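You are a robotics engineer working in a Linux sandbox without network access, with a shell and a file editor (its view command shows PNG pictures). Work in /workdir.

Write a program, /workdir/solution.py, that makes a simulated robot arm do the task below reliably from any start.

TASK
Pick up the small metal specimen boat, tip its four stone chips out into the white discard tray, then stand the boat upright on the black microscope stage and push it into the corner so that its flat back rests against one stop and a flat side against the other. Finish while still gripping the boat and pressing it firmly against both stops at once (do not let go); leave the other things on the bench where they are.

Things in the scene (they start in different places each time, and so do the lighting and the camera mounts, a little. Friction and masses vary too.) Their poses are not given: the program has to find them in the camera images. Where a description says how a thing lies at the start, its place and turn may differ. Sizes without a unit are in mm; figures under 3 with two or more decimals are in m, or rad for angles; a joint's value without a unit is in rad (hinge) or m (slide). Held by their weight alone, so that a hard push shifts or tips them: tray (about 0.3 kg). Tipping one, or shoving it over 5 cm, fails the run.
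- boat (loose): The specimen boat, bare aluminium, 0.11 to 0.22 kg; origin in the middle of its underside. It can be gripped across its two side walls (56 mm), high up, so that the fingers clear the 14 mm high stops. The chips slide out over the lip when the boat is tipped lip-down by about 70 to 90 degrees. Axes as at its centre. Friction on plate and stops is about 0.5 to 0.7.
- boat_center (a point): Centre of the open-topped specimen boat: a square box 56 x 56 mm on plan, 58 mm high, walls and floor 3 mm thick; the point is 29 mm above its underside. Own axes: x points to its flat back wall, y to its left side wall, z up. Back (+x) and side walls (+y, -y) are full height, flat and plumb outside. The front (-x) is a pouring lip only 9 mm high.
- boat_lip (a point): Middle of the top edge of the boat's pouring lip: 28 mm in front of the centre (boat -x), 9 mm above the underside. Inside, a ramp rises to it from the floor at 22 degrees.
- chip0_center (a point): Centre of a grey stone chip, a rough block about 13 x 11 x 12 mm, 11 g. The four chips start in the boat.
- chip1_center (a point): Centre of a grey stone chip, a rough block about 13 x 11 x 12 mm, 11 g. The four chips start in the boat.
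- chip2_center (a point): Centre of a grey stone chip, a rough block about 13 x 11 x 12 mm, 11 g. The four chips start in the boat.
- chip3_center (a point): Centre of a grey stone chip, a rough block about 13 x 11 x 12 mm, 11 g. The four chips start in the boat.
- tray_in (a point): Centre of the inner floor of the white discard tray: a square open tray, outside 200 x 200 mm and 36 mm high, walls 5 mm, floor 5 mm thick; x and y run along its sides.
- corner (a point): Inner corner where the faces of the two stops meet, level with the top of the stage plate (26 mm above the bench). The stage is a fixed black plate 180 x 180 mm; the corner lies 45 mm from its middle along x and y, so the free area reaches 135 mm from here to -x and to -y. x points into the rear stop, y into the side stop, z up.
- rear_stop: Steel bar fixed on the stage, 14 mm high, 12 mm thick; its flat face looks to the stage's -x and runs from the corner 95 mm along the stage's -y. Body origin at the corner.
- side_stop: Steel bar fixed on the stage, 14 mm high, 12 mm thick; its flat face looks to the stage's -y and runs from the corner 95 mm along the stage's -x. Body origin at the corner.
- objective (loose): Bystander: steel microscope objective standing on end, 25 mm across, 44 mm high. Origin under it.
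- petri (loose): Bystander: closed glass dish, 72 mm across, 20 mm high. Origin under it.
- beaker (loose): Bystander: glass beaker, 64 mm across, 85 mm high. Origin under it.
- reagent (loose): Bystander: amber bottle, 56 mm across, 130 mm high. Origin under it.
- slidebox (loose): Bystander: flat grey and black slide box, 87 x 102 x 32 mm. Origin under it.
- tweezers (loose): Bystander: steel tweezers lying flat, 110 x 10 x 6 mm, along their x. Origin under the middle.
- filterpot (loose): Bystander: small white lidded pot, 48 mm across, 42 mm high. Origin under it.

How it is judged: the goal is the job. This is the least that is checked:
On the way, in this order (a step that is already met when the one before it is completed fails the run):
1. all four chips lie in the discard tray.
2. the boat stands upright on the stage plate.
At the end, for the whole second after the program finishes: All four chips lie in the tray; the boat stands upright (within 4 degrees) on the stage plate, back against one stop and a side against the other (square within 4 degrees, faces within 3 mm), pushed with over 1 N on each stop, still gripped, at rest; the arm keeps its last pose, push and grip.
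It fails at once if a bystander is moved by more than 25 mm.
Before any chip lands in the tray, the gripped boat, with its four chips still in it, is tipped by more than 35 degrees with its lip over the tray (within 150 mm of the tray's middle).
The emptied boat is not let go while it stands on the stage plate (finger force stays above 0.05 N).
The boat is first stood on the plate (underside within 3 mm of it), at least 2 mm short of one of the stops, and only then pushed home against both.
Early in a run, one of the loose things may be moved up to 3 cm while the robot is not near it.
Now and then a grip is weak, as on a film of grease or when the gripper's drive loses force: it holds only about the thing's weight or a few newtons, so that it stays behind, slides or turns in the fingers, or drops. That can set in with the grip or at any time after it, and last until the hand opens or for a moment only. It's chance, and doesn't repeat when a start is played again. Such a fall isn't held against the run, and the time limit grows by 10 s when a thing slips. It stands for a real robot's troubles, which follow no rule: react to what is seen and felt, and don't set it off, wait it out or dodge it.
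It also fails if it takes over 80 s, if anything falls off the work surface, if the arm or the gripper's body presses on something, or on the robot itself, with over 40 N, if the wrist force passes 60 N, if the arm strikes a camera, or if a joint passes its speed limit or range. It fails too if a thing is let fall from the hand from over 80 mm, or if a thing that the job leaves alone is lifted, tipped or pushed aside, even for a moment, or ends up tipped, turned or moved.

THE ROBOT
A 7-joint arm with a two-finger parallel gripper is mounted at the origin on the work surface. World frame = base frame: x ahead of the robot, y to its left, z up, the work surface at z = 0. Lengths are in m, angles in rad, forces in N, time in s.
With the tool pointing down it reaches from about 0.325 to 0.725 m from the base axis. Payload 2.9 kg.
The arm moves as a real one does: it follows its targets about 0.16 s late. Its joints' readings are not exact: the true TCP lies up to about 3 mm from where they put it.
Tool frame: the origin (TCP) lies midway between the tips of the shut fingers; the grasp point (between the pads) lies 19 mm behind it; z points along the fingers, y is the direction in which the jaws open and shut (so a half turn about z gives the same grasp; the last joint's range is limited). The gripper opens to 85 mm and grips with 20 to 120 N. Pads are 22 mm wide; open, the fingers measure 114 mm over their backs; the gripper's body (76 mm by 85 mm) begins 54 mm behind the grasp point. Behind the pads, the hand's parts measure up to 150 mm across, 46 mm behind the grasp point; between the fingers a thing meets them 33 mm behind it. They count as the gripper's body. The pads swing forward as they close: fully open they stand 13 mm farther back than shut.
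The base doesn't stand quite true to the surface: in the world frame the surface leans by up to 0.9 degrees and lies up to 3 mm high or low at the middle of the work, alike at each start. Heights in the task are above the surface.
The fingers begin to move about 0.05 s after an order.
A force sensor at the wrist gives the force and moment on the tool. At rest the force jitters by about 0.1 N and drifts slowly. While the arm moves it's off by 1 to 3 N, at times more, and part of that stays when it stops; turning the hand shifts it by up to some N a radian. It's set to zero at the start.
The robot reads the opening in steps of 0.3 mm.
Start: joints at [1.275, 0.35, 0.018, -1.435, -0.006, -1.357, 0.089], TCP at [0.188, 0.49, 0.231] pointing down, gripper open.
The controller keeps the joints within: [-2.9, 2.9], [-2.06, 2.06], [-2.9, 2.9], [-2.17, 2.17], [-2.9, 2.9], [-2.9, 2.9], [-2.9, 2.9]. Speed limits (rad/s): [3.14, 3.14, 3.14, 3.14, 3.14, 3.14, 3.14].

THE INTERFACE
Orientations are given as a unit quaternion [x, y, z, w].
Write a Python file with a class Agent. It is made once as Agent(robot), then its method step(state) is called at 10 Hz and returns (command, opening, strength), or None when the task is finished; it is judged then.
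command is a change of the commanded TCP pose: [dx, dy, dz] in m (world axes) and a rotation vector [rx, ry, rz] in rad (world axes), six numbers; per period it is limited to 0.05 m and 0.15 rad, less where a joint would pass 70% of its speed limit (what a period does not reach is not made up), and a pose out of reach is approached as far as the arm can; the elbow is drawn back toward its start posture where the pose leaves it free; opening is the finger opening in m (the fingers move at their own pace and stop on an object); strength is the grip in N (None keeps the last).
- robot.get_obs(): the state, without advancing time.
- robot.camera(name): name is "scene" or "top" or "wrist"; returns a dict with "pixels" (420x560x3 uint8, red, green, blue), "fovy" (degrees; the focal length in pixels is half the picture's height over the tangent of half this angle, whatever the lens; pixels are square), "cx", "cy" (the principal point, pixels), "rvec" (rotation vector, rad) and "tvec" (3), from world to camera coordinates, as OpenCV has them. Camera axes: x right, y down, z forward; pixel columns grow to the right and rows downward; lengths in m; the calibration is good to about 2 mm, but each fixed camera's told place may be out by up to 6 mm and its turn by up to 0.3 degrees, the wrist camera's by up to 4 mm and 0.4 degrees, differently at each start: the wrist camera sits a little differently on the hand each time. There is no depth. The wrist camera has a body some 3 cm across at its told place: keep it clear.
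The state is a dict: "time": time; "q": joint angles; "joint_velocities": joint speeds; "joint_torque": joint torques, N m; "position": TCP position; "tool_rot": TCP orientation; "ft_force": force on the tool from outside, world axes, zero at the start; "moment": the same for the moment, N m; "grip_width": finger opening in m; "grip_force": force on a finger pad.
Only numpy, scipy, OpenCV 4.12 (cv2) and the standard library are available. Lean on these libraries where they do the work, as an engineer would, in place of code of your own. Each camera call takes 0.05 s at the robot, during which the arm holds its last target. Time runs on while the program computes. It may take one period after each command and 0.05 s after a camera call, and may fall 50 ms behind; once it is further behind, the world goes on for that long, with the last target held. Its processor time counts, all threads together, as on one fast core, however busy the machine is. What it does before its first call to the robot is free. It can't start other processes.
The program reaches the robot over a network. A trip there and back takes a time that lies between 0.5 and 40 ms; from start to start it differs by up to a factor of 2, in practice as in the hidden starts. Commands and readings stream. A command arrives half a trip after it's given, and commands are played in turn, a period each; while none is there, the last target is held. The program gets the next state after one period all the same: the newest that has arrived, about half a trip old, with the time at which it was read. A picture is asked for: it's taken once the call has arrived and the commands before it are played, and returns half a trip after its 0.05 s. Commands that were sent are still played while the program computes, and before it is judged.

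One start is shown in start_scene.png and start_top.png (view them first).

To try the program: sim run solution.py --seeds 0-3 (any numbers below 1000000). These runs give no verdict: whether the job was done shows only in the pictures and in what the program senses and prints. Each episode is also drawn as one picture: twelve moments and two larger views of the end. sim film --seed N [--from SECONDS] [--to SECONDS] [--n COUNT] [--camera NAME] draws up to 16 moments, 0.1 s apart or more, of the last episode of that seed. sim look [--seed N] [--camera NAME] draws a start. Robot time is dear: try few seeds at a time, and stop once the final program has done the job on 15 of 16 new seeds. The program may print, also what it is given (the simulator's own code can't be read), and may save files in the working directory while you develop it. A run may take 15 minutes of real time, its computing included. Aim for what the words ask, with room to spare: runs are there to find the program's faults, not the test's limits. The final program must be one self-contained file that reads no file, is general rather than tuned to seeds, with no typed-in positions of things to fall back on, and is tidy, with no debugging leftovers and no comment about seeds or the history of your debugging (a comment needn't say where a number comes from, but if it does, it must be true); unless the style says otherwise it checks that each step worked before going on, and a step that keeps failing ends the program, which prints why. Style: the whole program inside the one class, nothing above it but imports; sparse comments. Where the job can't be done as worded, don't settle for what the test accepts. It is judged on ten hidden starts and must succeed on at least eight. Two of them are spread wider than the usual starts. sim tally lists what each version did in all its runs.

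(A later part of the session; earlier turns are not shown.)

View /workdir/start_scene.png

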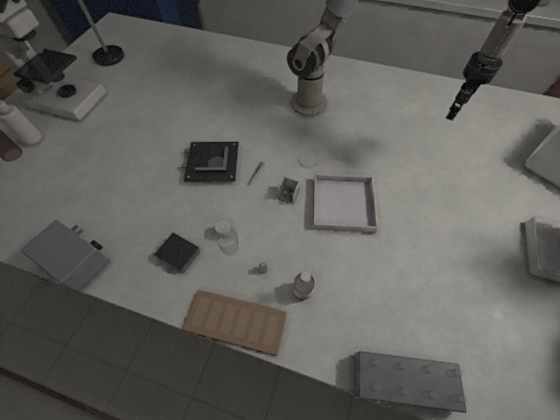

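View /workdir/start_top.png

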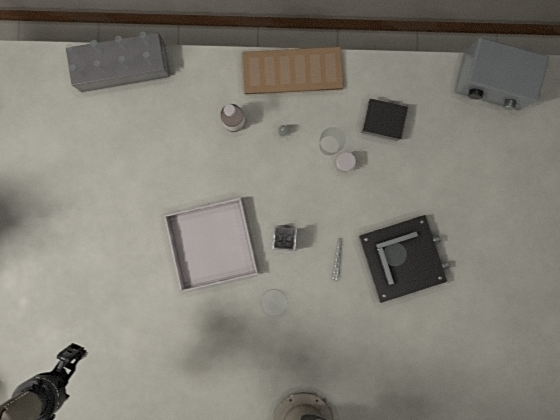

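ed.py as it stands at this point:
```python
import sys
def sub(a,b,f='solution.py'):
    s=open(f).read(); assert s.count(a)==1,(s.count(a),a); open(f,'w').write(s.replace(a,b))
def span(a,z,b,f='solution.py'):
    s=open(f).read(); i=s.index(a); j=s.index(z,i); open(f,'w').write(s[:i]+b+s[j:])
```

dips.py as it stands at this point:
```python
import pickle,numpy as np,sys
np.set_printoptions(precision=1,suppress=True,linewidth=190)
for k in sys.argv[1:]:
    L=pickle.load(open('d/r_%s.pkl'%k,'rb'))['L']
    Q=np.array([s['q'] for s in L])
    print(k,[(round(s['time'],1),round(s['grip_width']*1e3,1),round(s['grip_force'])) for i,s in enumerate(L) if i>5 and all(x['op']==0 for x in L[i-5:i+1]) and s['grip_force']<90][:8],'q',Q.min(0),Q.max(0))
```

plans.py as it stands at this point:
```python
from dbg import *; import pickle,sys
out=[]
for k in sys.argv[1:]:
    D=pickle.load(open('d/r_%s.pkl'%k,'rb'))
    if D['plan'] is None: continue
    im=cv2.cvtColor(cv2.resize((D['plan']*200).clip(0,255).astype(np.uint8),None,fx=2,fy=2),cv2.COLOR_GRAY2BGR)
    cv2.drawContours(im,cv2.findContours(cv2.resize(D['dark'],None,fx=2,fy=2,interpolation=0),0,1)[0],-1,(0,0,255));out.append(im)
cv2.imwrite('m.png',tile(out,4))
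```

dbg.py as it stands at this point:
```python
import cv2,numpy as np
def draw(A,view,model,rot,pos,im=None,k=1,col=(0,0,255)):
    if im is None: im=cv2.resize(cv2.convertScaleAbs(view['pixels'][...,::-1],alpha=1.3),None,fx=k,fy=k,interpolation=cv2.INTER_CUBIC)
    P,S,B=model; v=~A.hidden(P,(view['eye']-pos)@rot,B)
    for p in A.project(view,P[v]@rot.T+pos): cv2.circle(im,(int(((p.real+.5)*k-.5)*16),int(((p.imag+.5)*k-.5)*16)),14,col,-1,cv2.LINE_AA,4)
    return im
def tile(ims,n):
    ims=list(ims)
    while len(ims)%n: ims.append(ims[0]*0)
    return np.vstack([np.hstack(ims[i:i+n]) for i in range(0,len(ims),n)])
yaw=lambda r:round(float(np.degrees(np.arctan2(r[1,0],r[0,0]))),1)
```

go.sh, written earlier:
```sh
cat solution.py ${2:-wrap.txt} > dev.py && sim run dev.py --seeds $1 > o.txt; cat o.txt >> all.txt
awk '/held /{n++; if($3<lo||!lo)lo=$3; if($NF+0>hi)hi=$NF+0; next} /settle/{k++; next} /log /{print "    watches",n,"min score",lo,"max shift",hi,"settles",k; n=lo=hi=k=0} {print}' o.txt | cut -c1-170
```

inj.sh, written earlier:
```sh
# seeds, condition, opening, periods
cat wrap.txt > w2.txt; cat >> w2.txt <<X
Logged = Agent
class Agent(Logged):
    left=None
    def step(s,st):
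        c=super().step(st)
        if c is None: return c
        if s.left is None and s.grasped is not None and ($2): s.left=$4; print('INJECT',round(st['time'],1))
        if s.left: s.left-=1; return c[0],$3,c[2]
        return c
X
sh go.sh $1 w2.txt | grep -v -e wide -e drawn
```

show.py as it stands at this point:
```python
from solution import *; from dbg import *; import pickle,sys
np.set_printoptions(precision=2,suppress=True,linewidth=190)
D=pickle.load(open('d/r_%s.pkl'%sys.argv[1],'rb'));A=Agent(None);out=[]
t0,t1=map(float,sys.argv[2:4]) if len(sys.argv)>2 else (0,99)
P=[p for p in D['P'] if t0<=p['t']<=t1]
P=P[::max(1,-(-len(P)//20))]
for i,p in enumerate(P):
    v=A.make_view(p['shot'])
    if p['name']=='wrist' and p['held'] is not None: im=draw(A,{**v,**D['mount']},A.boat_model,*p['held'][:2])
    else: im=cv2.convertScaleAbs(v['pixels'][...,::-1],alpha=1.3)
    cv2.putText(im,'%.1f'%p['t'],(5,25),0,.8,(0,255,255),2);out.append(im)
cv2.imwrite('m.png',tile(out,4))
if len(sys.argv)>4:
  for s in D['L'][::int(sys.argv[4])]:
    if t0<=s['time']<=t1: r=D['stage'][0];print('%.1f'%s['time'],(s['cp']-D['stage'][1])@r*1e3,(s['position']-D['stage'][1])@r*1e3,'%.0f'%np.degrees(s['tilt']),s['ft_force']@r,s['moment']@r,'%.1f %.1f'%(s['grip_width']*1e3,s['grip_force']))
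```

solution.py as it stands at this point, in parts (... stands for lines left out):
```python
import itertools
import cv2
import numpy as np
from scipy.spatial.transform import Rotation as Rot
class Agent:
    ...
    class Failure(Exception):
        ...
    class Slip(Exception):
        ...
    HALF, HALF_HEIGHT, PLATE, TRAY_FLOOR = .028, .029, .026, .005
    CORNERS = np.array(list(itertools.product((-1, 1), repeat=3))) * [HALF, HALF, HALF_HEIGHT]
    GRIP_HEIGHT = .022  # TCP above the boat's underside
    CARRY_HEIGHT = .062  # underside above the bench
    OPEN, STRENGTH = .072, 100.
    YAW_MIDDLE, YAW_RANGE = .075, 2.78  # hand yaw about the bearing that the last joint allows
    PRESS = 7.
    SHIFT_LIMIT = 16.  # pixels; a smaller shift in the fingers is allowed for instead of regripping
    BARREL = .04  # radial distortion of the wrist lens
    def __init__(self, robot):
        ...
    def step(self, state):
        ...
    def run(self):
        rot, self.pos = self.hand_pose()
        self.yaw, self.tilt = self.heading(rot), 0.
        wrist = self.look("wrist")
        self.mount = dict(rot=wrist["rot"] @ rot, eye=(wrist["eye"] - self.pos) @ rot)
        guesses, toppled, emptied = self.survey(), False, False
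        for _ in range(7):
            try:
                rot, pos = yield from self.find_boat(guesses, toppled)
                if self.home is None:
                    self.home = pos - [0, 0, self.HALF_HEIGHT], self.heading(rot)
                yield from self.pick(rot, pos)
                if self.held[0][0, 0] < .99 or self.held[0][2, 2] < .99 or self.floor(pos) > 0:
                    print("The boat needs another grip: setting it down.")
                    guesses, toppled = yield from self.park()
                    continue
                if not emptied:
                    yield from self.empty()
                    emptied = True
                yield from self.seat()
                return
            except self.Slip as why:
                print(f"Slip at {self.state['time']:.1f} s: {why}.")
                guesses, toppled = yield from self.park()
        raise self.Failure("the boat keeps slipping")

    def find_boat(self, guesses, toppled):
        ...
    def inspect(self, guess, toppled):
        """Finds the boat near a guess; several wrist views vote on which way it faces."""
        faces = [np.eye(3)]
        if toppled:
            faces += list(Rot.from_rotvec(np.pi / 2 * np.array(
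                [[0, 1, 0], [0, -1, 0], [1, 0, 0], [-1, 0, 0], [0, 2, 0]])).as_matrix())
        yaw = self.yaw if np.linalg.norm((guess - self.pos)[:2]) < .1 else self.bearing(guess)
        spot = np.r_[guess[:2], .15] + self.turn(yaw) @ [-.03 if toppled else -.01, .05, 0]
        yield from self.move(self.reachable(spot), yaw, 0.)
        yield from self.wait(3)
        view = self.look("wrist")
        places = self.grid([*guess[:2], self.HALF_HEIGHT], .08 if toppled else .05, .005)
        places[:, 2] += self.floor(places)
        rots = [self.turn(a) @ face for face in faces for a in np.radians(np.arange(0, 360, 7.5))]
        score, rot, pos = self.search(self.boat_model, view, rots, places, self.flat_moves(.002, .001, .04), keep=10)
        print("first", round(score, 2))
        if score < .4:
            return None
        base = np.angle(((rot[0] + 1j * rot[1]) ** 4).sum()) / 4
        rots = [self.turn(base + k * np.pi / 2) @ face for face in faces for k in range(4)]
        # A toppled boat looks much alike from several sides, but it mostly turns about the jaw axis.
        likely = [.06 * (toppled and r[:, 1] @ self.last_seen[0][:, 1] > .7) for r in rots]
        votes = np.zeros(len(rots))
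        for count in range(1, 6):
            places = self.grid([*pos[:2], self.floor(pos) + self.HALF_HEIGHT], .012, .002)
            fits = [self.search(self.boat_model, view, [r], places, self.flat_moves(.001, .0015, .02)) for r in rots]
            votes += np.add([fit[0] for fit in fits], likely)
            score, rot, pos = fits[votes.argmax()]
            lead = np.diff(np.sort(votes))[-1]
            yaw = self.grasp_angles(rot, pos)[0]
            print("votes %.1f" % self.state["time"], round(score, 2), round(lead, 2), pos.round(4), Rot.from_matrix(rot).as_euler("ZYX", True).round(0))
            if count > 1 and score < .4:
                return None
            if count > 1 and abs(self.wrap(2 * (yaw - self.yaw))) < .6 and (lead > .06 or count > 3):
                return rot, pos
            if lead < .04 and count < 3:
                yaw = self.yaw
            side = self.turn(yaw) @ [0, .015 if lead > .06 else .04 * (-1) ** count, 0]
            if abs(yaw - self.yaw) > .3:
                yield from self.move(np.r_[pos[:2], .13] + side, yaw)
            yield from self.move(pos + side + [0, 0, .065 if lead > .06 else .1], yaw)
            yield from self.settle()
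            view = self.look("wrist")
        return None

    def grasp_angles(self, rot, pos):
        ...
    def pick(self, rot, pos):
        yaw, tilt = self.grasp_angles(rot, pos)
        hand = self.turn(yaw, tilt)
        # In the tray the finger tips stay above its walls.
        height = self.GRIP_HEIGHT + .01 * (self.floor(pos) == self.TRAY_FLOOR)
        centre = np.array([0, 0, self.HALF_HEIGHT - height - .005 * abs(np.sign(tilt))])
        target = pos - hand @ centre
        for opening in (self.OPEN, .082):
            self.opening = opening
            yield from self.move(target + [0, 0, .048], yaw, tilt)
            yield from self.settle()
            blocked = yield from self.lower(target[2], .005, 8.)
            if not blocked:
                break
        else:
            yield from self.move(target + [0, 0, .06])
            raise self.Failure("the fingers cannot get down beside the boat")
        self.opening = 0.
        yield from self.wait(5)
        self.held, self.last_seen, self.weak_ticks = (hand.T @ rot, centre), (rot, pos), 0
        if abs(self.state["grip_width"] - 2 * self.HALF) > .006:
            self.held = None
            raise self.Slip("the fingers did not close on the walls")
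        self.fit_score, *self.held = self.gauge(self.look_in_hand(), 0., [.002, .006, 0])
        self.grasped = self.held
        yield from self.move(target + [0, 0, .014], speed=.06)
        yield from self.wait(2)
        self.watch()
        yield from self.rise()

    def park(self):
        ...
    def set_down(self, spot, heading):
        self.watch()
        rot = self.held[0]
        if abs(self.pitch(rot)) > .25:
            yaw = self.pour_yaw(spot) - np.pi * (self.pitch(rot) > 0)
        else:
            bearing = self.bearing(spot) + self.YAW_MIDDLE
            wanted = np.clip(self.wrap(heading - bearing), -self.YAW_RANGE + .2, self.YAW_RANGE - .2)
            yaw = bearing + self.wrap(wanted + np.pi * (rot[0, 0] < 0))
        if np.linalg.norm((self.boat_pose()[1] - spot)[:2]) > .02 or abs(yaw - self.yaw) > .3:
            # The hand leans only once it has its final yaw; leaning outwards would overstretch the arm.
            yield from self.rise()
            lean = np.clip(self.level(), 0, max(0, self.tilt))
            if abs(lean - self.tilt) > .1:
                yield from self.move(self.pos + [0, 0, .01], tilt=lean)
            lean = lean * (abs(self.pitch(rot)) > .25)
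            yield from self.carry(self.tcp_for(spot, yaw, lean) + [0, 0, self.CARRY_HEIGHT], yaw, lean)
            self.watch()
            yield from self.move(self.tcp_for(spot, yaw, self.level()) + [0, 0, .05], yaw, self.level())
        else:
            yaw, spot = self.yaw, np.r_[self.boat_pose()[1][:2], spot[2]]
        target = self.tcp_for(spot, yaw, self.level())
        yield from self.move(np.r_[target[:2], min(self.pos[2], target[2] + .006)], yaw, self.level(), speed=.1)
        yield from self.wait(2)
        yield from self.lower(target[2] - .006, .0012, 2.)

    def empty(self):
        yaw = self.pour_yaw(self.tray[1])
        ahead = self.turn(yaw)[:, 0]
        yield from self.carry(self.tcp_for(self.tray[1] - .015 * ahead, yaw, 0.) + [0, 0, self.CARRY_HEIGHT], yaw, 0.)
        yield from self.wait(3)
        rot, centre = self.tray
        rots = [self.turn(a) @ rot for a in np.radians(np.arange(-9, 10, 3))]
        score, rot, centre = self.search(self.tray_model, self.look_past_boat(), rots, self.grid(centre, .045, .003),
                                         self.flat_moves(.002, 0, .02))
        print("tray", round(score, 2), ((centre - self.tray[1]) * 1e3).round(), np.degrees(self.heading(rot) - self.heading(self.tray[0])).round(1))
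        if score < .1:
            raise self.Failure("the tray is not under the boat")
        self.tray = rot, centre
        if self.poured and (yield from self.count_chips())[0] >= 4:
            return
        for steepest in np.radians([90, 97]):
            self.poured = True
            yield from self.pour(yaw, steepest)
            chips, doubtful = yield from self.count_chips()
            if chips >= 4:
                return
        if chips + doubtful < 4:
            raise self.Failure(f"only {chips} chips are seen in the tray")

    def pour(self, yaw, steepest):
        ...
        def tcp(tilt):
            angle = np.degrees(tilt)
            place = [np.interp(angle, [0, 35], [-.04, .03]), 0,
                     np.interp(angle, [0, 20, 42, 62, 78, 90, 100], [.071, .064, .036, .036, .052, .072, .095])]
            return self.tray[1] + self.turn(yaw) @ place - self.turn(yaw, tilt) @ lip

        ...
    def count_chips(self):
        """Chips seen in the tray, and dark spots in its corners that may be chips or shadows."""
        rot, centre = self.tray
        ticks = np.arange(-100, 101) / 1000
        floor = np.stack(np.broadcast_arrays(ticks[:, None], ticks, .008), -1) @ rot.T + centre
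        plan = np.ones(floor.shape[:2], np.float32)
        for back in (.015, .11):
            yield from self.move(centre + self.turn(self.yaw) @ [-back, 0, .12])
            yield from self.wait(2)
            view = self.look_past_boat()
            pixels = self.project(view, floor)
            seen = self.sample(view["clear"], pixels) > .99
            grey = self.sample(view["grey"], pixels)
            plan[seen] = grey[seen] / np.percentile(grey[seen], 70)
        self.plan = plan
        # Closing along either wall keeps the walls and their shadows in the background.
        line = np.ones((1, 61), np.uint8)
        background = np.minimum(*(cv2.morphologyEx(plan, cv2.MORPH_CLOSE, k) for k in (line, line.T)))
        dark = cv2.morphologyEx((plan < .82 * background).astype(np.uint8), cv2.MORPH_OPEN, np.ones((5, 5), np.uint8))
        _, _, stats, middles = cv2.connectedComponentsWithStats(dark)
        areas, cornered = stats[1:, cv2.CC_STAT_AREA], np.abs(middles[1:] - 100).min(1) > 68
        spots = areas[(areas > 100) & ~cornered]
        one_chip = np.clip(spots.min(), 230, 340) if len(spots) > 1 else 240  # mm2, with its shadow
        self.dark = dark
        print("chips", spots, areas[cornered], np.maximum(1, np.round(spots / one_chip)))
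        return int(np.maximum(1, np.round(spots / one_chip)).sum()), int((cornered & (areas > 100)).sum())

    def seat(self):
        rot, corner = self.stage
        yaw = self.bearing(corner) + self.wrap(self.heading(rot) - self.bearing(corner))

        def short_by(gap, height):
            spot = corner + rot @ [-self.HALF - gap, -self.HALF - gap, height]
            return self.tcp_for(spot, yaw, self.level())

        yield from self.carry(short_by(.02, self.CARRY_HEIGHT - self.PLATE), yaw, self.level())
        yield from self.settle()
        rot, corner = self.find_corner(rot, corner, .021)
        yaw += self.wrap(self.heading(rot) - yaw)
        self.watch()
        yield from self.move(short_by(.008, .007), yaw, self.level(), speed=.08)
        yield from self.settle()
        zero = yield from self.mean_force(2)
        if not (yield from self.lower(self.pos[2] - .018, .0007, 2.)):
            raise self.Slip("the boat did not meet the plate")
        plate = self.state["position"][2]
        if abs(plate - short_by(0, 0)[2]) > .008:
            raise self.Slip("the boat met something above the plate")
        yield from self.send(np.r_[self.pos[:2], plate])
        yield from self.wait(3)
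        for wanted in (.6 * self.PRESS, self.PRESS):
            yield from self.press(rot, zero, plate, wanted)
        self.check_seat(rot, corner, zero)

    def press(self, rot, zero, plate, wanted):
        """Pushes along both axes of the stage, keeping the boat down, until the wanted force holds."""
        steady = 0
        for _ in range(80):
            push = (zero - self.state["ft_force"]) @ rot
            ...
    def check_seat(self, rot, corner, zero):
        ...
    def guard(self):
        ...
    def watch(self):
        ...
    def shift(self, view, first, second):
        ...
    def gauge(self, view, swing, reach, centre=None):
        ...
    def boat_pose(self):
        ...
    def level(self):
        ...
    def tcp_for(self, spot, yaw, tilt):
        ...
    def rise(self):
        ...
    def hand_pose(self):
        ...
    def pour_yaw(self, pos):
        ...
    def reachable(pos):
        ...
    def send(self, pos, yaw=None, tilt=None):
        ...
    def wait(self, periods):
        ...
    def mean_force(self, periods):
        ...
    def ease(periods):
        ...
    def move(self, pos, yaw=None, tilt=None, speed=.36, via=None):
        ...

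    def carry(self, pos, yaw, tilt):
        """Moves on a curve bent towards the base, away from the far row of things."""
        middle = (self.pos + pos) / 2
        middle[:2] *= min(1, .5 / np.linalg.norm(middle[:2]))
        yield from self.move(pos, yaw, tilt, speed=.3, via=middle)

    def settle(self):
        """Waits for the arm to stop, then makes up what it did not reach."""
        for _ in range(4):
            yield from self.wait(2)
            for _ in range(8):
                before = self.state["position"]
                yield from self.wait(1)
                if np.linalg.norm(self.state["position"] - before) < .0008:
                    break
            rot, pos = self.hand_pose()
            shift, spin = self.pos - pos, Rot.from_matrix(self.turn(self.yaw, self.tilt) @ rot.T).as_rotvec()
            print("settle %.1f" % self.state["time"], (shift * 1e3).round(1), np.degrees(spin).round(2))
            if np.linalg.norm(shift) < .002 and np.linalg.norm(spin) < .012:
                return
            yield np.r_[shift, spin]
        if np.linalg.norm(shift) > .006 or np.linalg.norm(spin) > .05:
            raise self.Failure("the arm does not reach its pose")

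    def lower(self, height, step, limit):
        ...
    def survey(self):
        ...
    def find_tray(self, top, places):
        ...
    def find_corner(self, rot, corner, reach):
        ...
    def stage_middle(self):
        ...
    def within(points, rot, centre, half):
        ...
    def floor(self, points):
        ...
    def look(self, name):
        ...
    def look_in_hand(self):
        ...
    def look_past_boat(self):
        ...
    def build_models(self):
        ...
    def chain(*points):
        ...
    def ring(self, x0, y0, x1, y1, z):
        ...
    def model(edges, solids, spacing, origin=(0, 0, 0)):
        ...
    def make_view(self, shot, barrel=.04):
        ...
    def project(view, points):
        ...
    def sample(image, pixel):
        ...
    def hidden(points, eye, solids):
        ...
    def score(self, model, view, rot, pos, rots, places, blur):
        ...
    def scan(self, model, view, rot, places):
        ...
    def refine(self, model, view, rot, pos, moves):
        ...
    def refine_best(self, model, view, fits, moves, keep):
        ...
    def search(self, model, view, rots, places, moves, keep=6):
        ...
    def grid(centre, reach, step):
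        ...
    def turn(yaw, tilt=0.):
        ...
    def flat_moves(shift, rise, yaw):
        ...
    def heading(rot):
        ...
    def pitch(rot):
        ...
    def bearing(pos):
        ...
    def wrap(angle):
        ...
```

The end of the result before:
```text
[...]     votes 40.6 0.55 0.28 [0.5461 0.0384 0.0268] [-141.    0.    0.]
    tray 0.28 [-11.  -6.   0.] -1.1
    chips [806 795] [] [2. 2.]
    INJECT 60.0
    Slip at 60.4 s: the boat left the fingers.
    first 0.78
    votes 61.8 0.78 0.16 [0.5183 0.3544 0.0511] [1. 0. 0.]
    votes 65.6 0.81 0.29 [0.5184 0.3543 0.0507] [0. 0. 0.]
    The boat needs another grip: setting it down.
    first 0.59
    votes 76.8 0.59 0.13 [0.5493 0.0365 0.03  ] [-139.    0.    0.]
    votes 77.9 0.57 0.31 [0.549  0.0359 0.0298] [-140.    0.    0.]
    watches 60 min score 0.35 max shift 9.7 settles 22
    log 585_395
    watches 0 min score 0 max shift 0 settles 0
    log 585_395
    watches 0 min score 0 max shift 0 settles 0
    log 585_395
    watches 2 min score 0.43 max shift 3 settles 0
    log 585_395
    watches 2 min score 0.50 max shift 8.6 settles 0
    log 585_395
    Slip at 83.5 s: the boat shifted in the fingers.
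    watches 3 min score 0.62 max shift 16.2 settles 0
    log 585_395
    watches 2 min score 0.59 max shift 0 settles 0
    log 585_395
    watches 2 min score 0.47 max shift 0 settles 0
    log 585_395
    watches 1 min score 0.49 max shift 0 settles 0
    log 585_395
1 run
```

```bash
cd /workdir; grep -e settle -e votes -e Slip -e INJ -e another o.txt | cut -c1-110; grep -A12 "held 8[0-2]" o.txt | head -20; rm d/r_585_395.pkl
```

```text
    votes 3.2 0.63 0.05 [0.5479 0.0349 0.0291] [-156.    0.    0.]
    settle 4.6 [-2.5 -2.5 -2.8] [-0.   -0.04 -0.32]
    settle 5.0 [-0.2  0.3  0.8] [ 0.02 -0.05  0.1 ]
    votes 5.0 0.61 0.19 [0.549  0.0347 0.0291] [-155.    0.    0.]
    settle 6.2 [ 0.3  1.4 -0.3] [0.   0.05 0.24]
    The boat needs another grip: setting it down.
    votes 13.4 0.59 0.1 [0.5499 0.0338 0.0284] [-157.    0.    0.]
    settle 14.7 [ 0.1  2.2 -0.5] [0.07 0.09 0.26]
    settle 15.1 [ 0.1 -0.4  0.4] [-0.08 -0.    0.06]
    votes 15.1 0.71 0.25 [0.5504 0.0335 0.0286] [-157.    0.    0.]
    settle 16.0 [ 0.1 -2.7  0.1] [-0.15 -0.01 -0.13]
    settle 16.4 [ 0.4 -0.2  0.4] [-0.06 -0.06  0.02]
    The boat needs another grip: setting it down.
    votes 23.6 0.6 0.09 [0.5517 0.031  0.0278] [-158.    0.    0.]
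    settle 25.0 [-0.1  2.2  0. ] [0.11 0.01 0.12]
    settle 25.6 [ 0.  -0.4  0.2] [ 0.04 -0.01 -0.09]
    votes 25.6 0.72 0.27 [0.5522 0.0308 0.0282] [-158.    0.    0.]
    settle 26.4 [ 0.1 -3.3 -0. ] [-0.08  0.   -0.27]
    settle 26.9 [0.1 2.1 0.5] [-0.07 -0.06  0.26]
    settle 27.3 [0.6 0.3 0.7] [ 0.06 -0.09 -0.02]
    The boat needs another grip: setting it down.
    votes 35.6 0.58 0.1 [0.5492 0.0366 0.026 ] [-140.    0.    0.]
    settle 39.8 [0.7 0.2 2.2] [-0.04 -0.28 -0.06]
    settle 40.2 [-0.4 -0.2 -2.1] [-0.07  0.2  -0.04]
    settle 40.6 [-0.1  0.  -0.3] [-0.    0.04  0.  ]
    votes 40.6 0.55 0.28 [0.5461 0.0384 0.0268] [-141.    0.    0.]
    settle 41.4 [-0.  -1.3 -0.3] [ 0.    0.03 -0.15]
    INJECT 60.0
    Slip at 60.4 s: the boat left the fingers.
    votes 61.8 0.78 0.16 [0.5183 0.3544 0.0511] [1. 0. 0.]
    settle 64.6 [-2.4  4.2 -0.2] [ 0.1  -0.03  0.39]
    settle 65.1 [ 2.8 -4.   0.4] [-0.07 -0.07 -0.4 ]
    settle 65.6 [ 0.9 -0.5  0.3] [ 0.03 -0.02 -0.09]
    votes 65.6 0.81 0.29 [0.5184 0.3543 0.0507] [0. 0. 0.]
    settle 66.5 [-0.7 -0.2 -1.2] [-0.04  0.05  0.04]
    The boat needs another grip: setting it down.
    votes 76.8 0.59 0.13 [0.5493 0.0365 0.03  ] [-139.    0.    0.]
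    settle 77.9 [-1.1 -0.2 -0.2] [ 0.07 -0.1   0.03]
    votes 77.9 0.57 0.31 [0.549  0.0359 0.0298] [-140.    0.    0.]
    settle 78.7 [-0.6 -1.3 -1. ] [ 0.05  0.02 -0.08]
    Slip at 83.5 s: the boat shifted in the fingers.
    held 81.0 0.43 1.0 [ 0.8 -1.5  1.9] 3.0
    held 81.4 0.48 0.2 [ 0.4 -1.5  2.1] 2.2
    log 585_395
    held 82.0 0.56 -0.3 [ 0.9 -1.5  4.6] 1.3
    wide 0.50 0.54
    held 82.7 0.50 -2.5 [ 0.7 -1.5 -1.4] 8.6
    log 585_395
    held 83.5 0.66 -3.3 [ 0.6 -1.5 -7.5] 16.2
    Slip at 83.5 s: the boat shifted in the fingers.
    held 83.5 0.62 -3.1 [ 0.5 -1.5 -7.7] None
    held 84.3 0.63 -3.1 [ 0.5 -1.5 -7.6] None
    log 585_395
    held 84.9 0.64 -2.9 [ 0.5 -1.5 -8.2] None
    held 85.2 0.59 -3.3 [ 0.3 -1.5 -7.4] None
    log 585_395
    held 85.9 0.56 -3.1 [ 0.2 -1.5 -7.9] None
    wide 0.47 0.47
    held 86.5 0.47 -3.9 [-0.2 -1.5 -7.3] None
```

```bash
cd /workdir; python3 - <<'E'
from ed import *
sub('''-self.YAW_RANGE + .2, self.YAW_RANGE - .2)''','''-self.YAW_RANGE + .25, self.YAW_RANGE - .25)''')
sub('''> .02 or abs(yaw - self.yaw) > .3:''','''> .02 or rot[0, 0] < .96:''')
sub('''if self.held[0][0, 0] < .99 or self.held[0][2, 2] < .99 or self.floor(pos) > 0:''','''if self.held[0][0, 0] < .99 or self.held[0][2, 2] < .99:''')
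sub('''self.flat_moves(.001, .0015, .02)) for r in rots]''','''moves) for r in rots]''')
sub('''        votes = np.zeros(len(rots))
''','''        votes = np.zeros(len(rots))
        moves = self.flat_moves(.001, .004 if toppled else .0015, .02)
''')
sub('''            yield from self.settle()
            view = self.look("wrist")''','''            yield from self.settle(.008)
            view = self.look("wrist")''')
span('    def settle(self)','    def lower','''    def settle(self, tolerance=.002):
        """Waits for the arm to stop, then makes up what it did not reach."""
        for _ in range(4):
            yield from self.wait(2)
            for _ in range(8):
                before = self.state["position"]
                yield from self.wait(1)
                if np.linalg.norm(self.state["position"] - before) < .0008:
                    break
            rot, pos = self.hand_pose()
            shift, spin = self.pos - pos, Rot.from_matrix(self.turn(self.yaw, self.tilt) @ rot.T).as_rotvec()
            print("settle %.1f" % self.state["time"], (shift * 1e3).round(1), np.degrees(spin).round(2))
            if np.linalg.norm(shift) < tolerance and np.linalg.norm(spin) < 6 * tolerance:
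                return
            yield .7 * np.r_[shift, spin]
        if np.linalg.norm(shift) > 3 * tolerance or np.linalg.norm(spin) > 25 * tolerance:
            raise self.Failure("the arm does not reach its pose")

''')
sub('''        yield from self.settle()
        rot, corner = self.find_corner(rot, corner, .021)''','''        yield from self.settle(.005)
        rot, corner = self.find_corner(rot, corner, .022)''')
sub('''            if not blocked:
                break
''','''            if not blocked or self.state["position"][2] < target[2] + .01:
                break
''')
sub('''        self.opening = 0.
        yield from self.wait(5)
''','''        if blocked:
            yield from self.send(self.state["position"] + [0, 0, .002])
            centre = (pos - self.pos) @ hand
        self.opening = 0.
        yield from self.wait(5)
''')
sub('yield from self.move(target + [0, 0, .014], speed=.06)','yield from self.move(self.pos + [0, 0, .014], speed=.06)')
sub('''        for wanted in (.6 * self.PRESS, self.PRESS):
            yield from self.press(rot, zero, plate, wanted)
        self.check_seat(rot, corner, zero)
''','''        try:
            for wanted in (.6 * self.PRESS, self.PRESS):
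                yield from self.press(rot, zero, plate, wanted)
            self.check_seat(rot, corner, zero)
        except self.Slip:
            self.grasped = None
            yield from self.move(np.r_[short_by(.006, 0)[:2], plate], speed=.03)
            raise
''')
sub('''Rot.from_matrix(rot).as_euler("ZYX", True).round(0))''','''round(np.degrees(self.heading(rot))), rot[:, 2].round(1))''')
E
python3 - <<'E'
from ed import *
sub('''        yield from self.send(np.r_[self.pos[:2], plate])
        yield from self.wait(3)
        try:''','''        yield from self.send(np.r_[self.pos[:2], plate])
        yield from self.wait(3)
        landed = self.pos
        try:''')
sub('np.r_[short_by(.006, 0)[:2], plate], speed=.03','landed, speed=.03')
sub('shot=c,','shot=dict(c,pixels=cv2.imencode(".jpg",c["pixels"],[1,96])[1]),','wrap.txt')
sub("if c is None or st['time']>78 and len(s.L)%10==0:","if c is None or st['time']>79 and len(s.L)%50==0:",'wrap.txt')
sub("v=A.make_view(p['shot'])","v=A.make_view(dict(p['shot'],pixels=cv2.imdecode(p['shot']['pixels'],1)))",'show.py')
E
sh go.sh 9-14 | grep -v -e wide -e drawn
```

```text
seed 9: ran (47.48 s, 1.66 s of it while the program computed)
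  peaks (forces smoothed over 0.04 s; joint_speed as a share of its limit): {'wrist_N': 19.84, 'joint_speed': 0.49}
  printed:
    first 0.61
    votes 3.3 0.61 0.05 [0.548  0.0348 0.0301] -157 [0. 0. 1.]
    votes 4.7 0.62 0.16 [0.548  0.0352 0.0264] -156 [0. 0. 1.]
    The boat needs another grip: setting it down.
    first 0.54
    votes 14.1 0.54 0.08 [0.5517 0.0402 0.0283] -137 [0. 0. 1.]
    votes 18.5 0.63 0.29 [0.5477 0.041  0.0299] -137 [0. 0. 1.]
    tray 0.29 [-13.  -7.   0.] -0.7
    chips [914 857] [] [3. 3.]
    stage 0.8 [-5.6 -2.5 -5.6]
    stage 0.6 [-0.7 -0.5  0.4]
    Seated at 46.0 s: gaps 0.1 and -0.2 mm, 0.8 deg out of square, pushing 7.9 and 6.3 N, 3.7 N down.
    watches 47 min score 0.34 max shift 7.6 settles 8
    log 585_395
seed 10: ran (34.75 s, 1.52 s of it while the program computed)
  peaks (forces smoothed over 0.04 s; joint_speed as a share of its limit): {'wrist_N': 20.5, 'joint_speed': 0.53}
  printed:
    first 0.68
    votes 3.3 0.69 0.16 [0.5754 0.0583 0.0225] -68 [0. 0. 1.]
    votes 6.2 0.55 0.26 [0.5794 0.058  0.0247] -68 [0. 0. 1.]
    tray 0.46 [  2. -23.   0.] -0.2
    chips [115 617 387] [95 84 88] [1. 3. 2.]
    stage 0.84 [-2.4  4.6 -8. ]
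    stage 0.62 [-0.1 -0.9 -0.1]
    Seated at 33.3 s: gaps -0.4 and 0.4 mm, 0.9 deg out of square, pushing 8.6 and 6.7 N, 3.3 N down.
    watches 37 min score 0.47 max shift 1.8 settles 5
    log 508_329
seed 11: ran (36.71 s, 1.48 s of it while the program computed)
  peaks (forces smoothed over 0.04 s; joint_speed as a share of its limit): {'wrist_N': 16.97, 'joint_speed': 0.43}
  printed:
    first 0.55
    votes 3.3 0.58 0.05 [ 0.4449 -0.1056  0.0208] -2 [0. 0. 1.]
    votes 4.6 0.62 0.23 [ 0.4478 -0.1056  0.0259] -3 [0. 0. 1.]
    tray 0.39 [-8. 24.  0.] -0.3
    chips [1260  114  139] [ 74 167] [5. 1. 1.]
    stage 0.9 [ 6.1 -0.2 -6.3]
    stage 0.63 [-0.5 -0.6  0.5]
    Seated at 35.3 s: gaps -0.1 and -0.7 mm, 1.2 deg out of square, pushing 8.4 and 6.2 N, 4.3 N down.
    watches 41 min score 0.45 max shift 1.8 settles 6
    log 511_244
seed 12: ran (35.45 s, 1.2 s of it while the program computed)
  peaks (forces smoothed over 0.04 s; joint_speed as a share of its limit): {'wrist_N': 11.62, 'joint_speed': 0.4}
  printed:
    first 0.66
    votes 3.3 0.66 0.07 [ 0.5207 -0.0071  0.0314] 128 [0. 0. 1.]
    votes 6.6 0.6 0.21 [ 0.5166 -0.0073  0.0275] 127 [0. 0. 1.]
    tray 0.39 [-11.   8.   0.] -0.6
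    chips [245 322 412 360] [283 352] [1. 1. 2. 1.]
    stage 0.86 [ 2.  -0.7 -2. ]
    stage 0.62 [-0.7 -0.8 -0.1]
    Seated at 34.0 s: gaps 0.5 and 0.0 mm, 1.5 deg out of square, pushing 9.0 and 6.6 N, 3.2 N down.
    watches 37 min score 0.42 max shift 2.2 settles 6
    log 646_303
seed 13: ran (38.49 s, 1.08 s of it while the program computed)
  peaks (forces smoothed over 0.04 s; joint_speed as a share of its limit): {'wrist_N': 17.18, 'joint_speed': 0.38}
  printed:
    first 0.63
    votes 3.4 0.63 0.1 [0.6869 0.0562 0.0296] -124 [0. 0. 1.]
    votes 6.7 0.66 0.32 [0.6838 0.0582 0.0288] -124 [0. 0. 1.]
    tray 0.43 [ -9. -29.   0.] -2.2
    chips [357 700 289] [ 25 242 141  98] [1. 2. 1.]
    stage 0.83 [-1.6 -4.4  2.6]
    stage 0.61 [-1.  -0.1  0.4]
    Seated at 37.1 s: gaps -0.1 and 0.1 mm, 1.2 deg out of square, pushing 7.2 and 6.7 N, 2.6 N down.
    watches 42 min score 0.49 max shift 2.6 settles 6
    log 627_242
seed 14: ran (37.88 s, 1.67 s of it while the program computed)
  peaks (forces smoothed over 0.04 s; joint_speed as a share of its limit): {'wrist_N': 18.08, 'joint_speed': 0.37}
  printed:
    first 0.52
    votes 3.9 0.52 0.06 [ 0.6257 -0.0941  0.0296] -150 [0. 0. 1.]
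    votes 7.7 0.52 0.22 [ 0.627  -0.0932  0.0305] -151 [0. 0. 1.]
    tray 0.43 [ 21. -14.   0.] -1.3
    chips [348 910] [49 47] [1. 3.]
    stage 0.82 [ 2.7 -5.6  1.3]
    stage 0.61 [-1.1 -0.5  0.3]
    Seated at 36.4 s: gaps -0.2 and 0.2 mm, 0.3 deg out of square, pushing 7.2 and 7.9 N, 3.6 N down.
    watches 39 min score 0.47 max shift 2.2 settles 6
    log 556_265
6 run
```

```bash
cd /workdir; K="585_395 508_329 511_244 646_303 627_242 556_265"; python3 dips.py $K; python3 plans.py $K 563_301 495_344; python3 - $K <<'E'
import pickle,numpy as np,sys
np.set_printoptions(precision=1,suppress=True,linewidth=190)
for k in sys.argv[1:]:
    L=pickle.load(open('/workdir/d/r_%s.pkl'%k,'rb'))['L'];T=L[-1]['time']
    print(k,[(round(s['time'],1),s['ft_force']) for i,s in enumerate(L) if np.linalg.norm(s['ft_force'])>5.5 and s['time']<T-7 and np.linalg.norm(s['ft_force'])>=max(np.linalg.norm(x['ft_force']) for x in L[max(0,i-8):i+8])], 'seat peak',max(np.abs(s['ft_force']).max() for s in L if s['time']>T-7).round(1))
E
```

View /workdir/m.png

```text
585_395 [] q [-1.7  0.3 -0.4 -1.8 -0.2 -1.4 -2.4] [ 1.3  1.1  0.8 -1.2  1.1 -0.8  2.5]
508_329 [] q [-1.5  0.3 -0.3 -1.9 -0.1 -1.4 -2.3] [ 1.3  1.1  0.7 -1.3  1.1 -0.9  1.4]
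511_244 [] q [-1.6  0.1 -0.5 -1.9 -0.1 -1.4 -2.5] [ 1.3  1.1  0.8 -1.   1.2 -0.6  0.3]
646_303 [] q [-1.2  0.2 -0.3 -1.7 -0.1 -1.4 -2.5] [ 1.3  1.   0.5 -1.1  1.2 -0.9  0.3]
627_242 [] q [-0.7  0.3 -0.2 -1.7 -0.3 -1.4 -2.4] [ 1.3  1.1  0.8 -0.8  1.1 -0.8  2.3]
556_265 [] q [-0.5  0.3 -0.4 -1.9 -0.2 -1.5 -2.4] [ 1.3  1.   0.6 -1.1  0.9 -1.   2.6]
585_395 [(7.9, array([-0.8,  0.9, 13.4])), (21.5, array([-2.5,  1.2, 18.8]))] seat peak 8.4
508_329 [(9.0, array([-5.3,  0.4, 20.2]))] seat peak 8.8
511_244 [(8.8, array([-1.1,  1.1, 16.6])), (28.2, array([-0.8,  0.9,  6.8]))] seat peak 8.0
646_303 [(9.8, array([-0.8,  0.8, 13.8]))] seat peak 8.8
627_242 [(9.8, array([-2.8,  0.6, 17.6]))] seat peak 9.9
556_265 [(11.0, array([-2.7,  1.5, 16.3]))] seat peak 9.2
```

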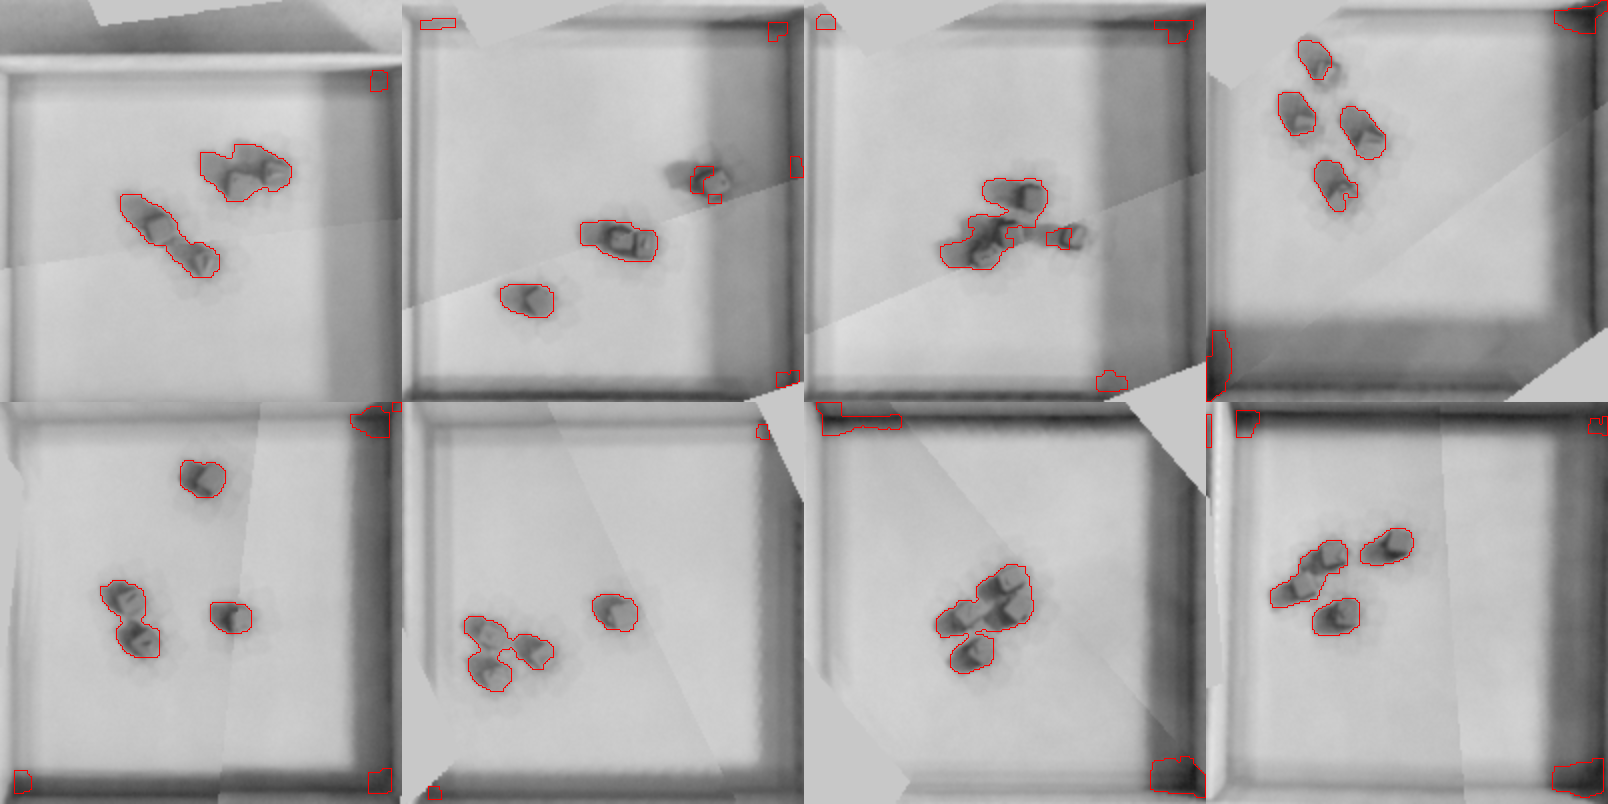

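```bash
cd /workdir; cat > t12.py <<'E'
from solution import *; from dbg import *; import pickle,sys
np.set_printoptions(precision=0,suppress=True,linewidth=190)
A=Agent(None);out=[]
for k in sys.argv[1:]:
    D=pickle.load(open('d/r_%s.pkl'%k,'rb'));A.mount=D['mount'];L=D['L']
    t=[s['time'] for s in L if s['tilt']>.005 and np.linalg.norm(s['cp'][:2]-D['tray'][1][:2])<.04][0]
    p=[p for p in D['P'] if p['t']<t-.15][-1];sh=dict(p['shot'])
    if sh['pixels'].ndim<3: sh['pixels']=cv2.imdecode(sh['pixels'],1)
    A.held=p['held'];A.look=lambda n:A.make_view(sh);v=A.look_past_boat()
    im=draw(A,v,A.tray_model,*D['tray'])
    if hasattr(A,'refit_tray'):
        o=[]
        for d in ([0,0,0],[.03,0,0],[-.02,.025,0],[-.02,-.025,0]):
            A.tray=(D['tray'][0],D['tray'][1]+d);A.refit_tray();o.append((A.tray[1]-D['tray'][1])*1e3)
            if not any(d): draw(A,v,A.tray_model,*A.tray,im,col=(0,200,0))
        print(k,*o)
    out.append(im)
cv2.imwrite('m.png',tile(out,4))
E
OMP_NUM_THREADS=1 python3 t12.py 585_395 508_329 511_244 646_303 627_242 556_265 563_301 495_344 521_249 491_182 630_320 504_266
```

View /workdir/m.png

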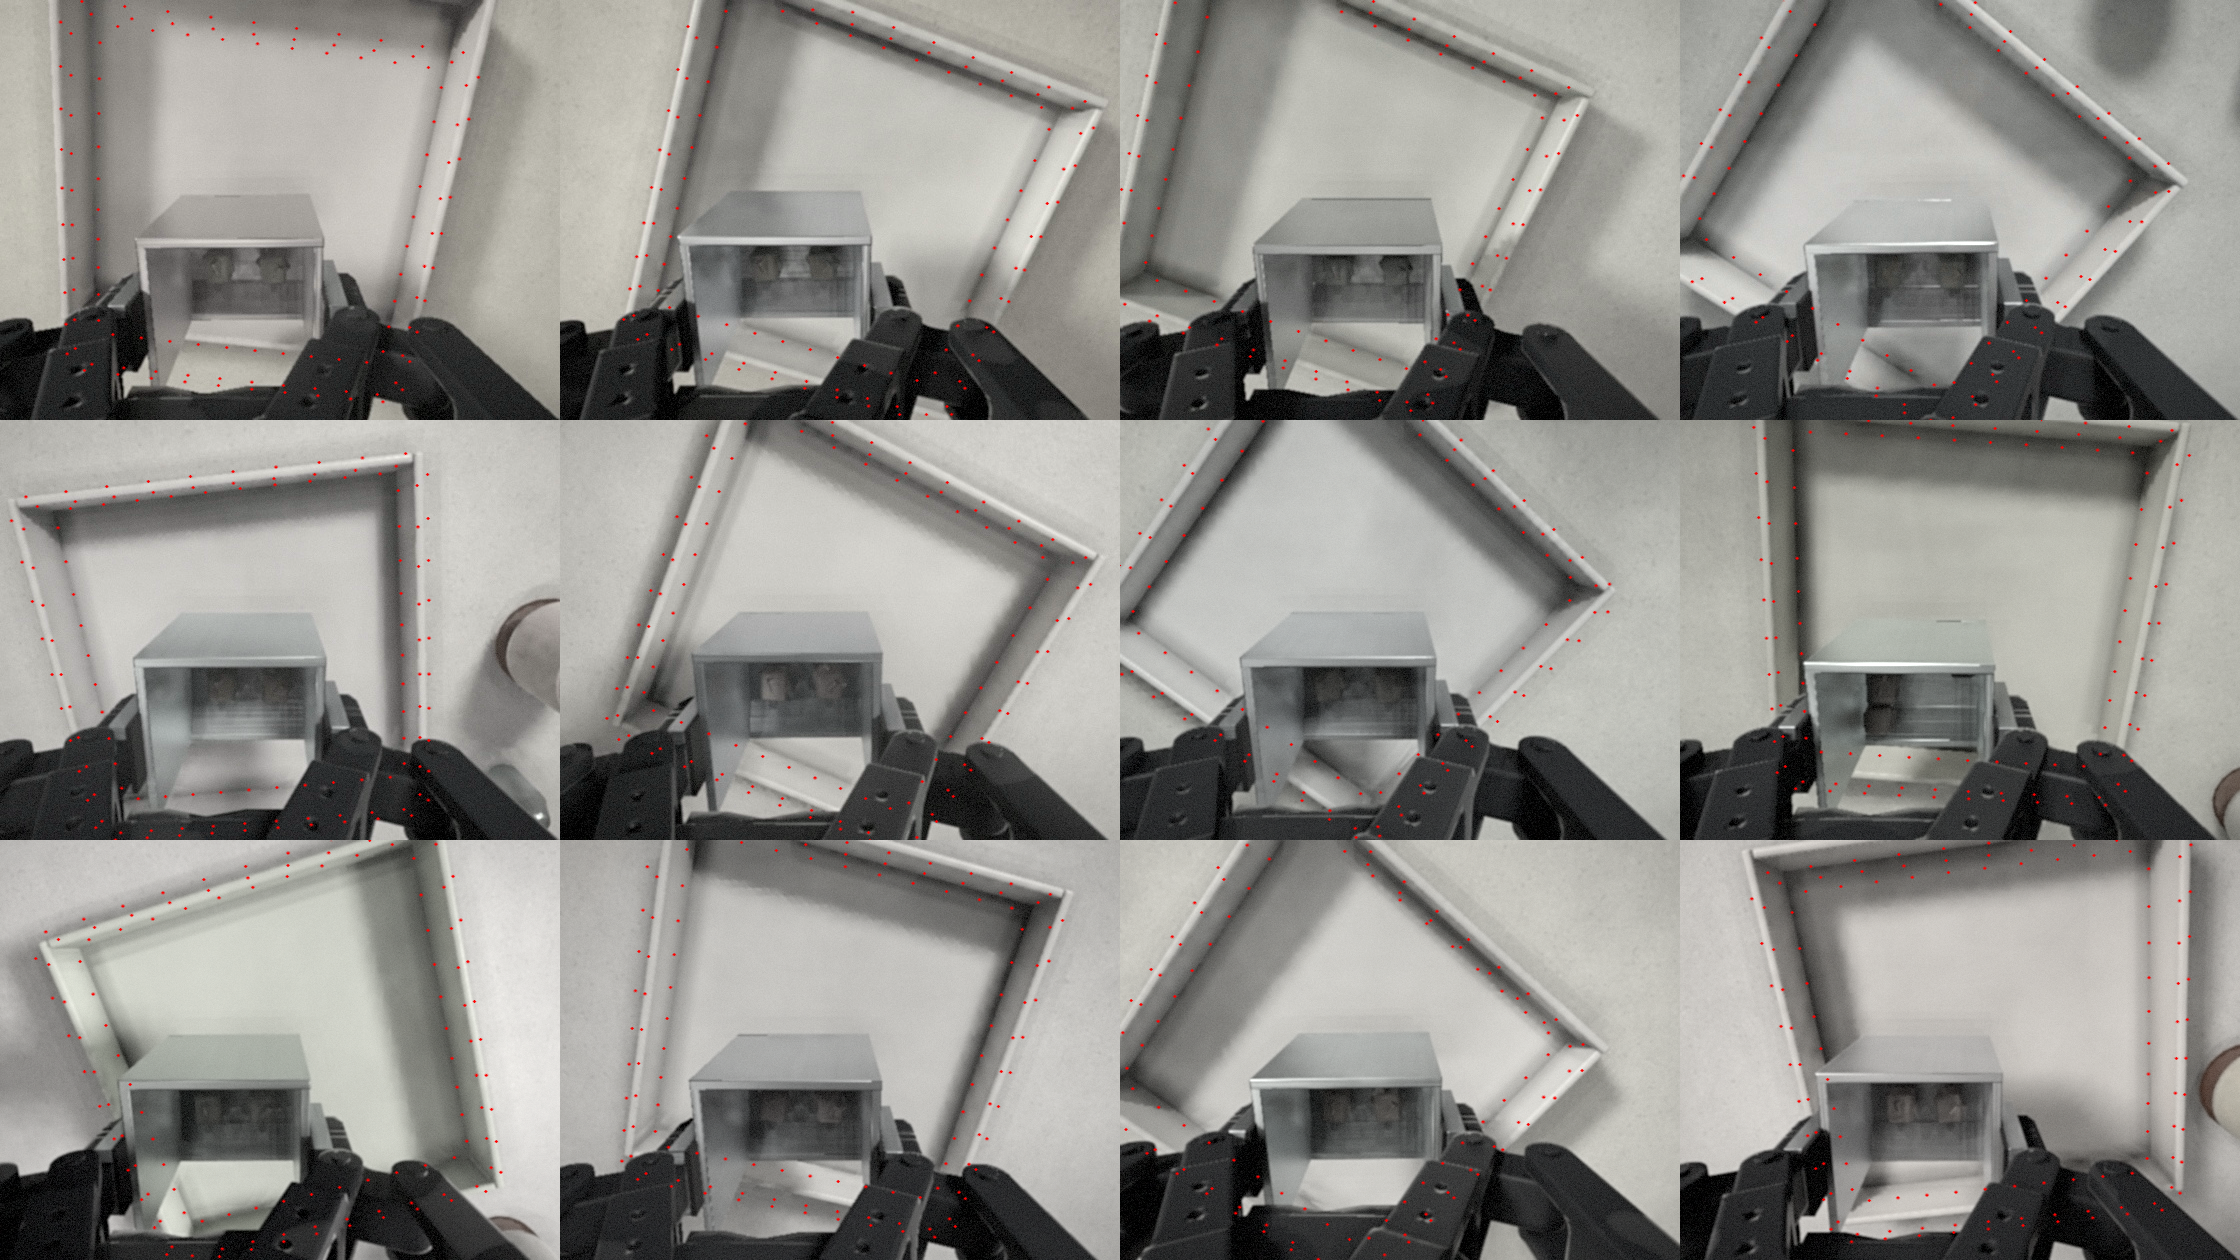

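```bash
cd /workdir; python3 - <<'E'
from ed import *
sub('self.tray[1] - .015 * ahead','self.tray[1] + .035 * ahead')
sub('[0, 35], [-.04, .03]','[0, 35], [.007, .03]')
sub('''        one_chip = np.clip(spots.min(), 230, 340) if len(spots) > 1 else 240  # mm2, with its shadow
''','''        single = spots[(spots > 200) & (spots < 450)]
        one_chip = np.clip(single.mean(), 270, 360) if len(single) else 320  # mm2, with its shadow
''')
E
cat > w3.txt <<'E'
Logged = Agent
class Agent(Logged):
    done=False
    def press(s,rot,zero,plate,wanted):
        if wanted==s.PRESS and not s.done:
            s.done=True; print('INJECT'); raise s.Slip('test on stage')
        yield from super().press(rot,zero,plate,wanted)
E
cat wrap.txt w3.txt > w4.txt; sh go.sh 15 w4.txt | grep -v -e wide -e drawn; sh inj.sh 16 's.tilt>.8' .0562 2
```

```text
seed 15: ran (80.36 s, 2.25 s of it while the program computed)
  peaks (forces smoothed over 0.04 s; joint_speed as a share of its limit): {'wrist_N': 17.99, 'joint_speed': 0.52}
  printed:
    first 0.64
    votes 3.3 0.64 0.1 [ 0.5017 -0.0241  0.0268] -73 [0. 0. 1.]
    votes 5.8 0.61 0.34 [ 0.5055 -0.0279  0.031 ] -73 [0. 0. 1.]
    tray 0.35 [15.  8.  0.] -1.1
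    chips [306 539 282] [ 35  30 217] [1. 2. 1.]
    stage 0.85 [3.  0.2 1.7]
    INJECT
    Slip at 33.7 s: test on stage.
    first 0.65
    votes 39.9 0.65 0.17 [ 0.507  -0.0243  0.0289] -73 [0. 0. 1.]
    votes 41.2 0.61 0.39 [ 0.507  -0.0257  0.0288] -73 [0. 0. 1.]
    stage 0.87 [2.8 0.5 1.7]
    Slip at 57.5 s: the boat shifted in the fingers.
    first 0.65
    votes 64.0 0.65 0.18 [ 0.5048 -0.0239  0.0244] -73 [0. 0. 1.]
    votes 65.8 0.6 0.38 [ 0.506  -0.0259  0.0285] -73 [0. 0. 1.]
    stage 0.86 [2.7 0.6 1.8]
    stage 0.62 [-0.5 -0.7  0.1]
    Seated at 78.9 s: gaps -0.5 and 0.4 mm, 0.6 deg out of square, pushing 6.9 and 7.4 N, 4.1 N down.
    watches 94 min score 0.47 max shift 20.6 settles 13
    log 482_192
1 run
seed 16: ran (57.83 s, 4.45 s of it while the program computed)
  peaks (forces smoothed over 0.04 s; joint_speed as a share of its limit): {'wrist_N': 15.95, 'joint_speed': 0.38}
  printed:
    first 0.6
    votes 3.7 0.6 0.05 [ 0.6691 -0.102   0.0305] -138 [0. 0. 1.]
    votes 6.6 0.62 0.26 [ 0.6721 -0.1029  0.032 ] -139 [0. 0. 1.]
    tray 0.37 [ -7. -13.   0.] -0.9
    INJECT 18.1
    Slip at 18.6 s: the boat left the fingers.
    first 0.68
    votes 21.1 0.68 0.15 [0.6112 0.3116 0.0336] 86 [0. 0. 1.]
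    votes 25.4 0.6 0.34 [0.6107 0.3095 0.0282] 85 [0. 0. 1.]
    tray 0.39 [1. 1. 0.] -0.1
    chips [316 283] [306 167  62] [1. 1.]
    chips [312 637 285] [320 171  47] [1. 2. 1.]
    stage 0.88 [4.8 4.5 2.3]
    stage 0.62 [-1.1  0.1  0.1]
    Seated at 56.4 s: gaps 0.3 and -0.6 mm, 0.5 deg out of square, pushing 8.3 and 6.5 N, 12.3 N down.
    watches 54 min score 0.46 max shift 4.7 settles 10
    log 441_366
1 run
```

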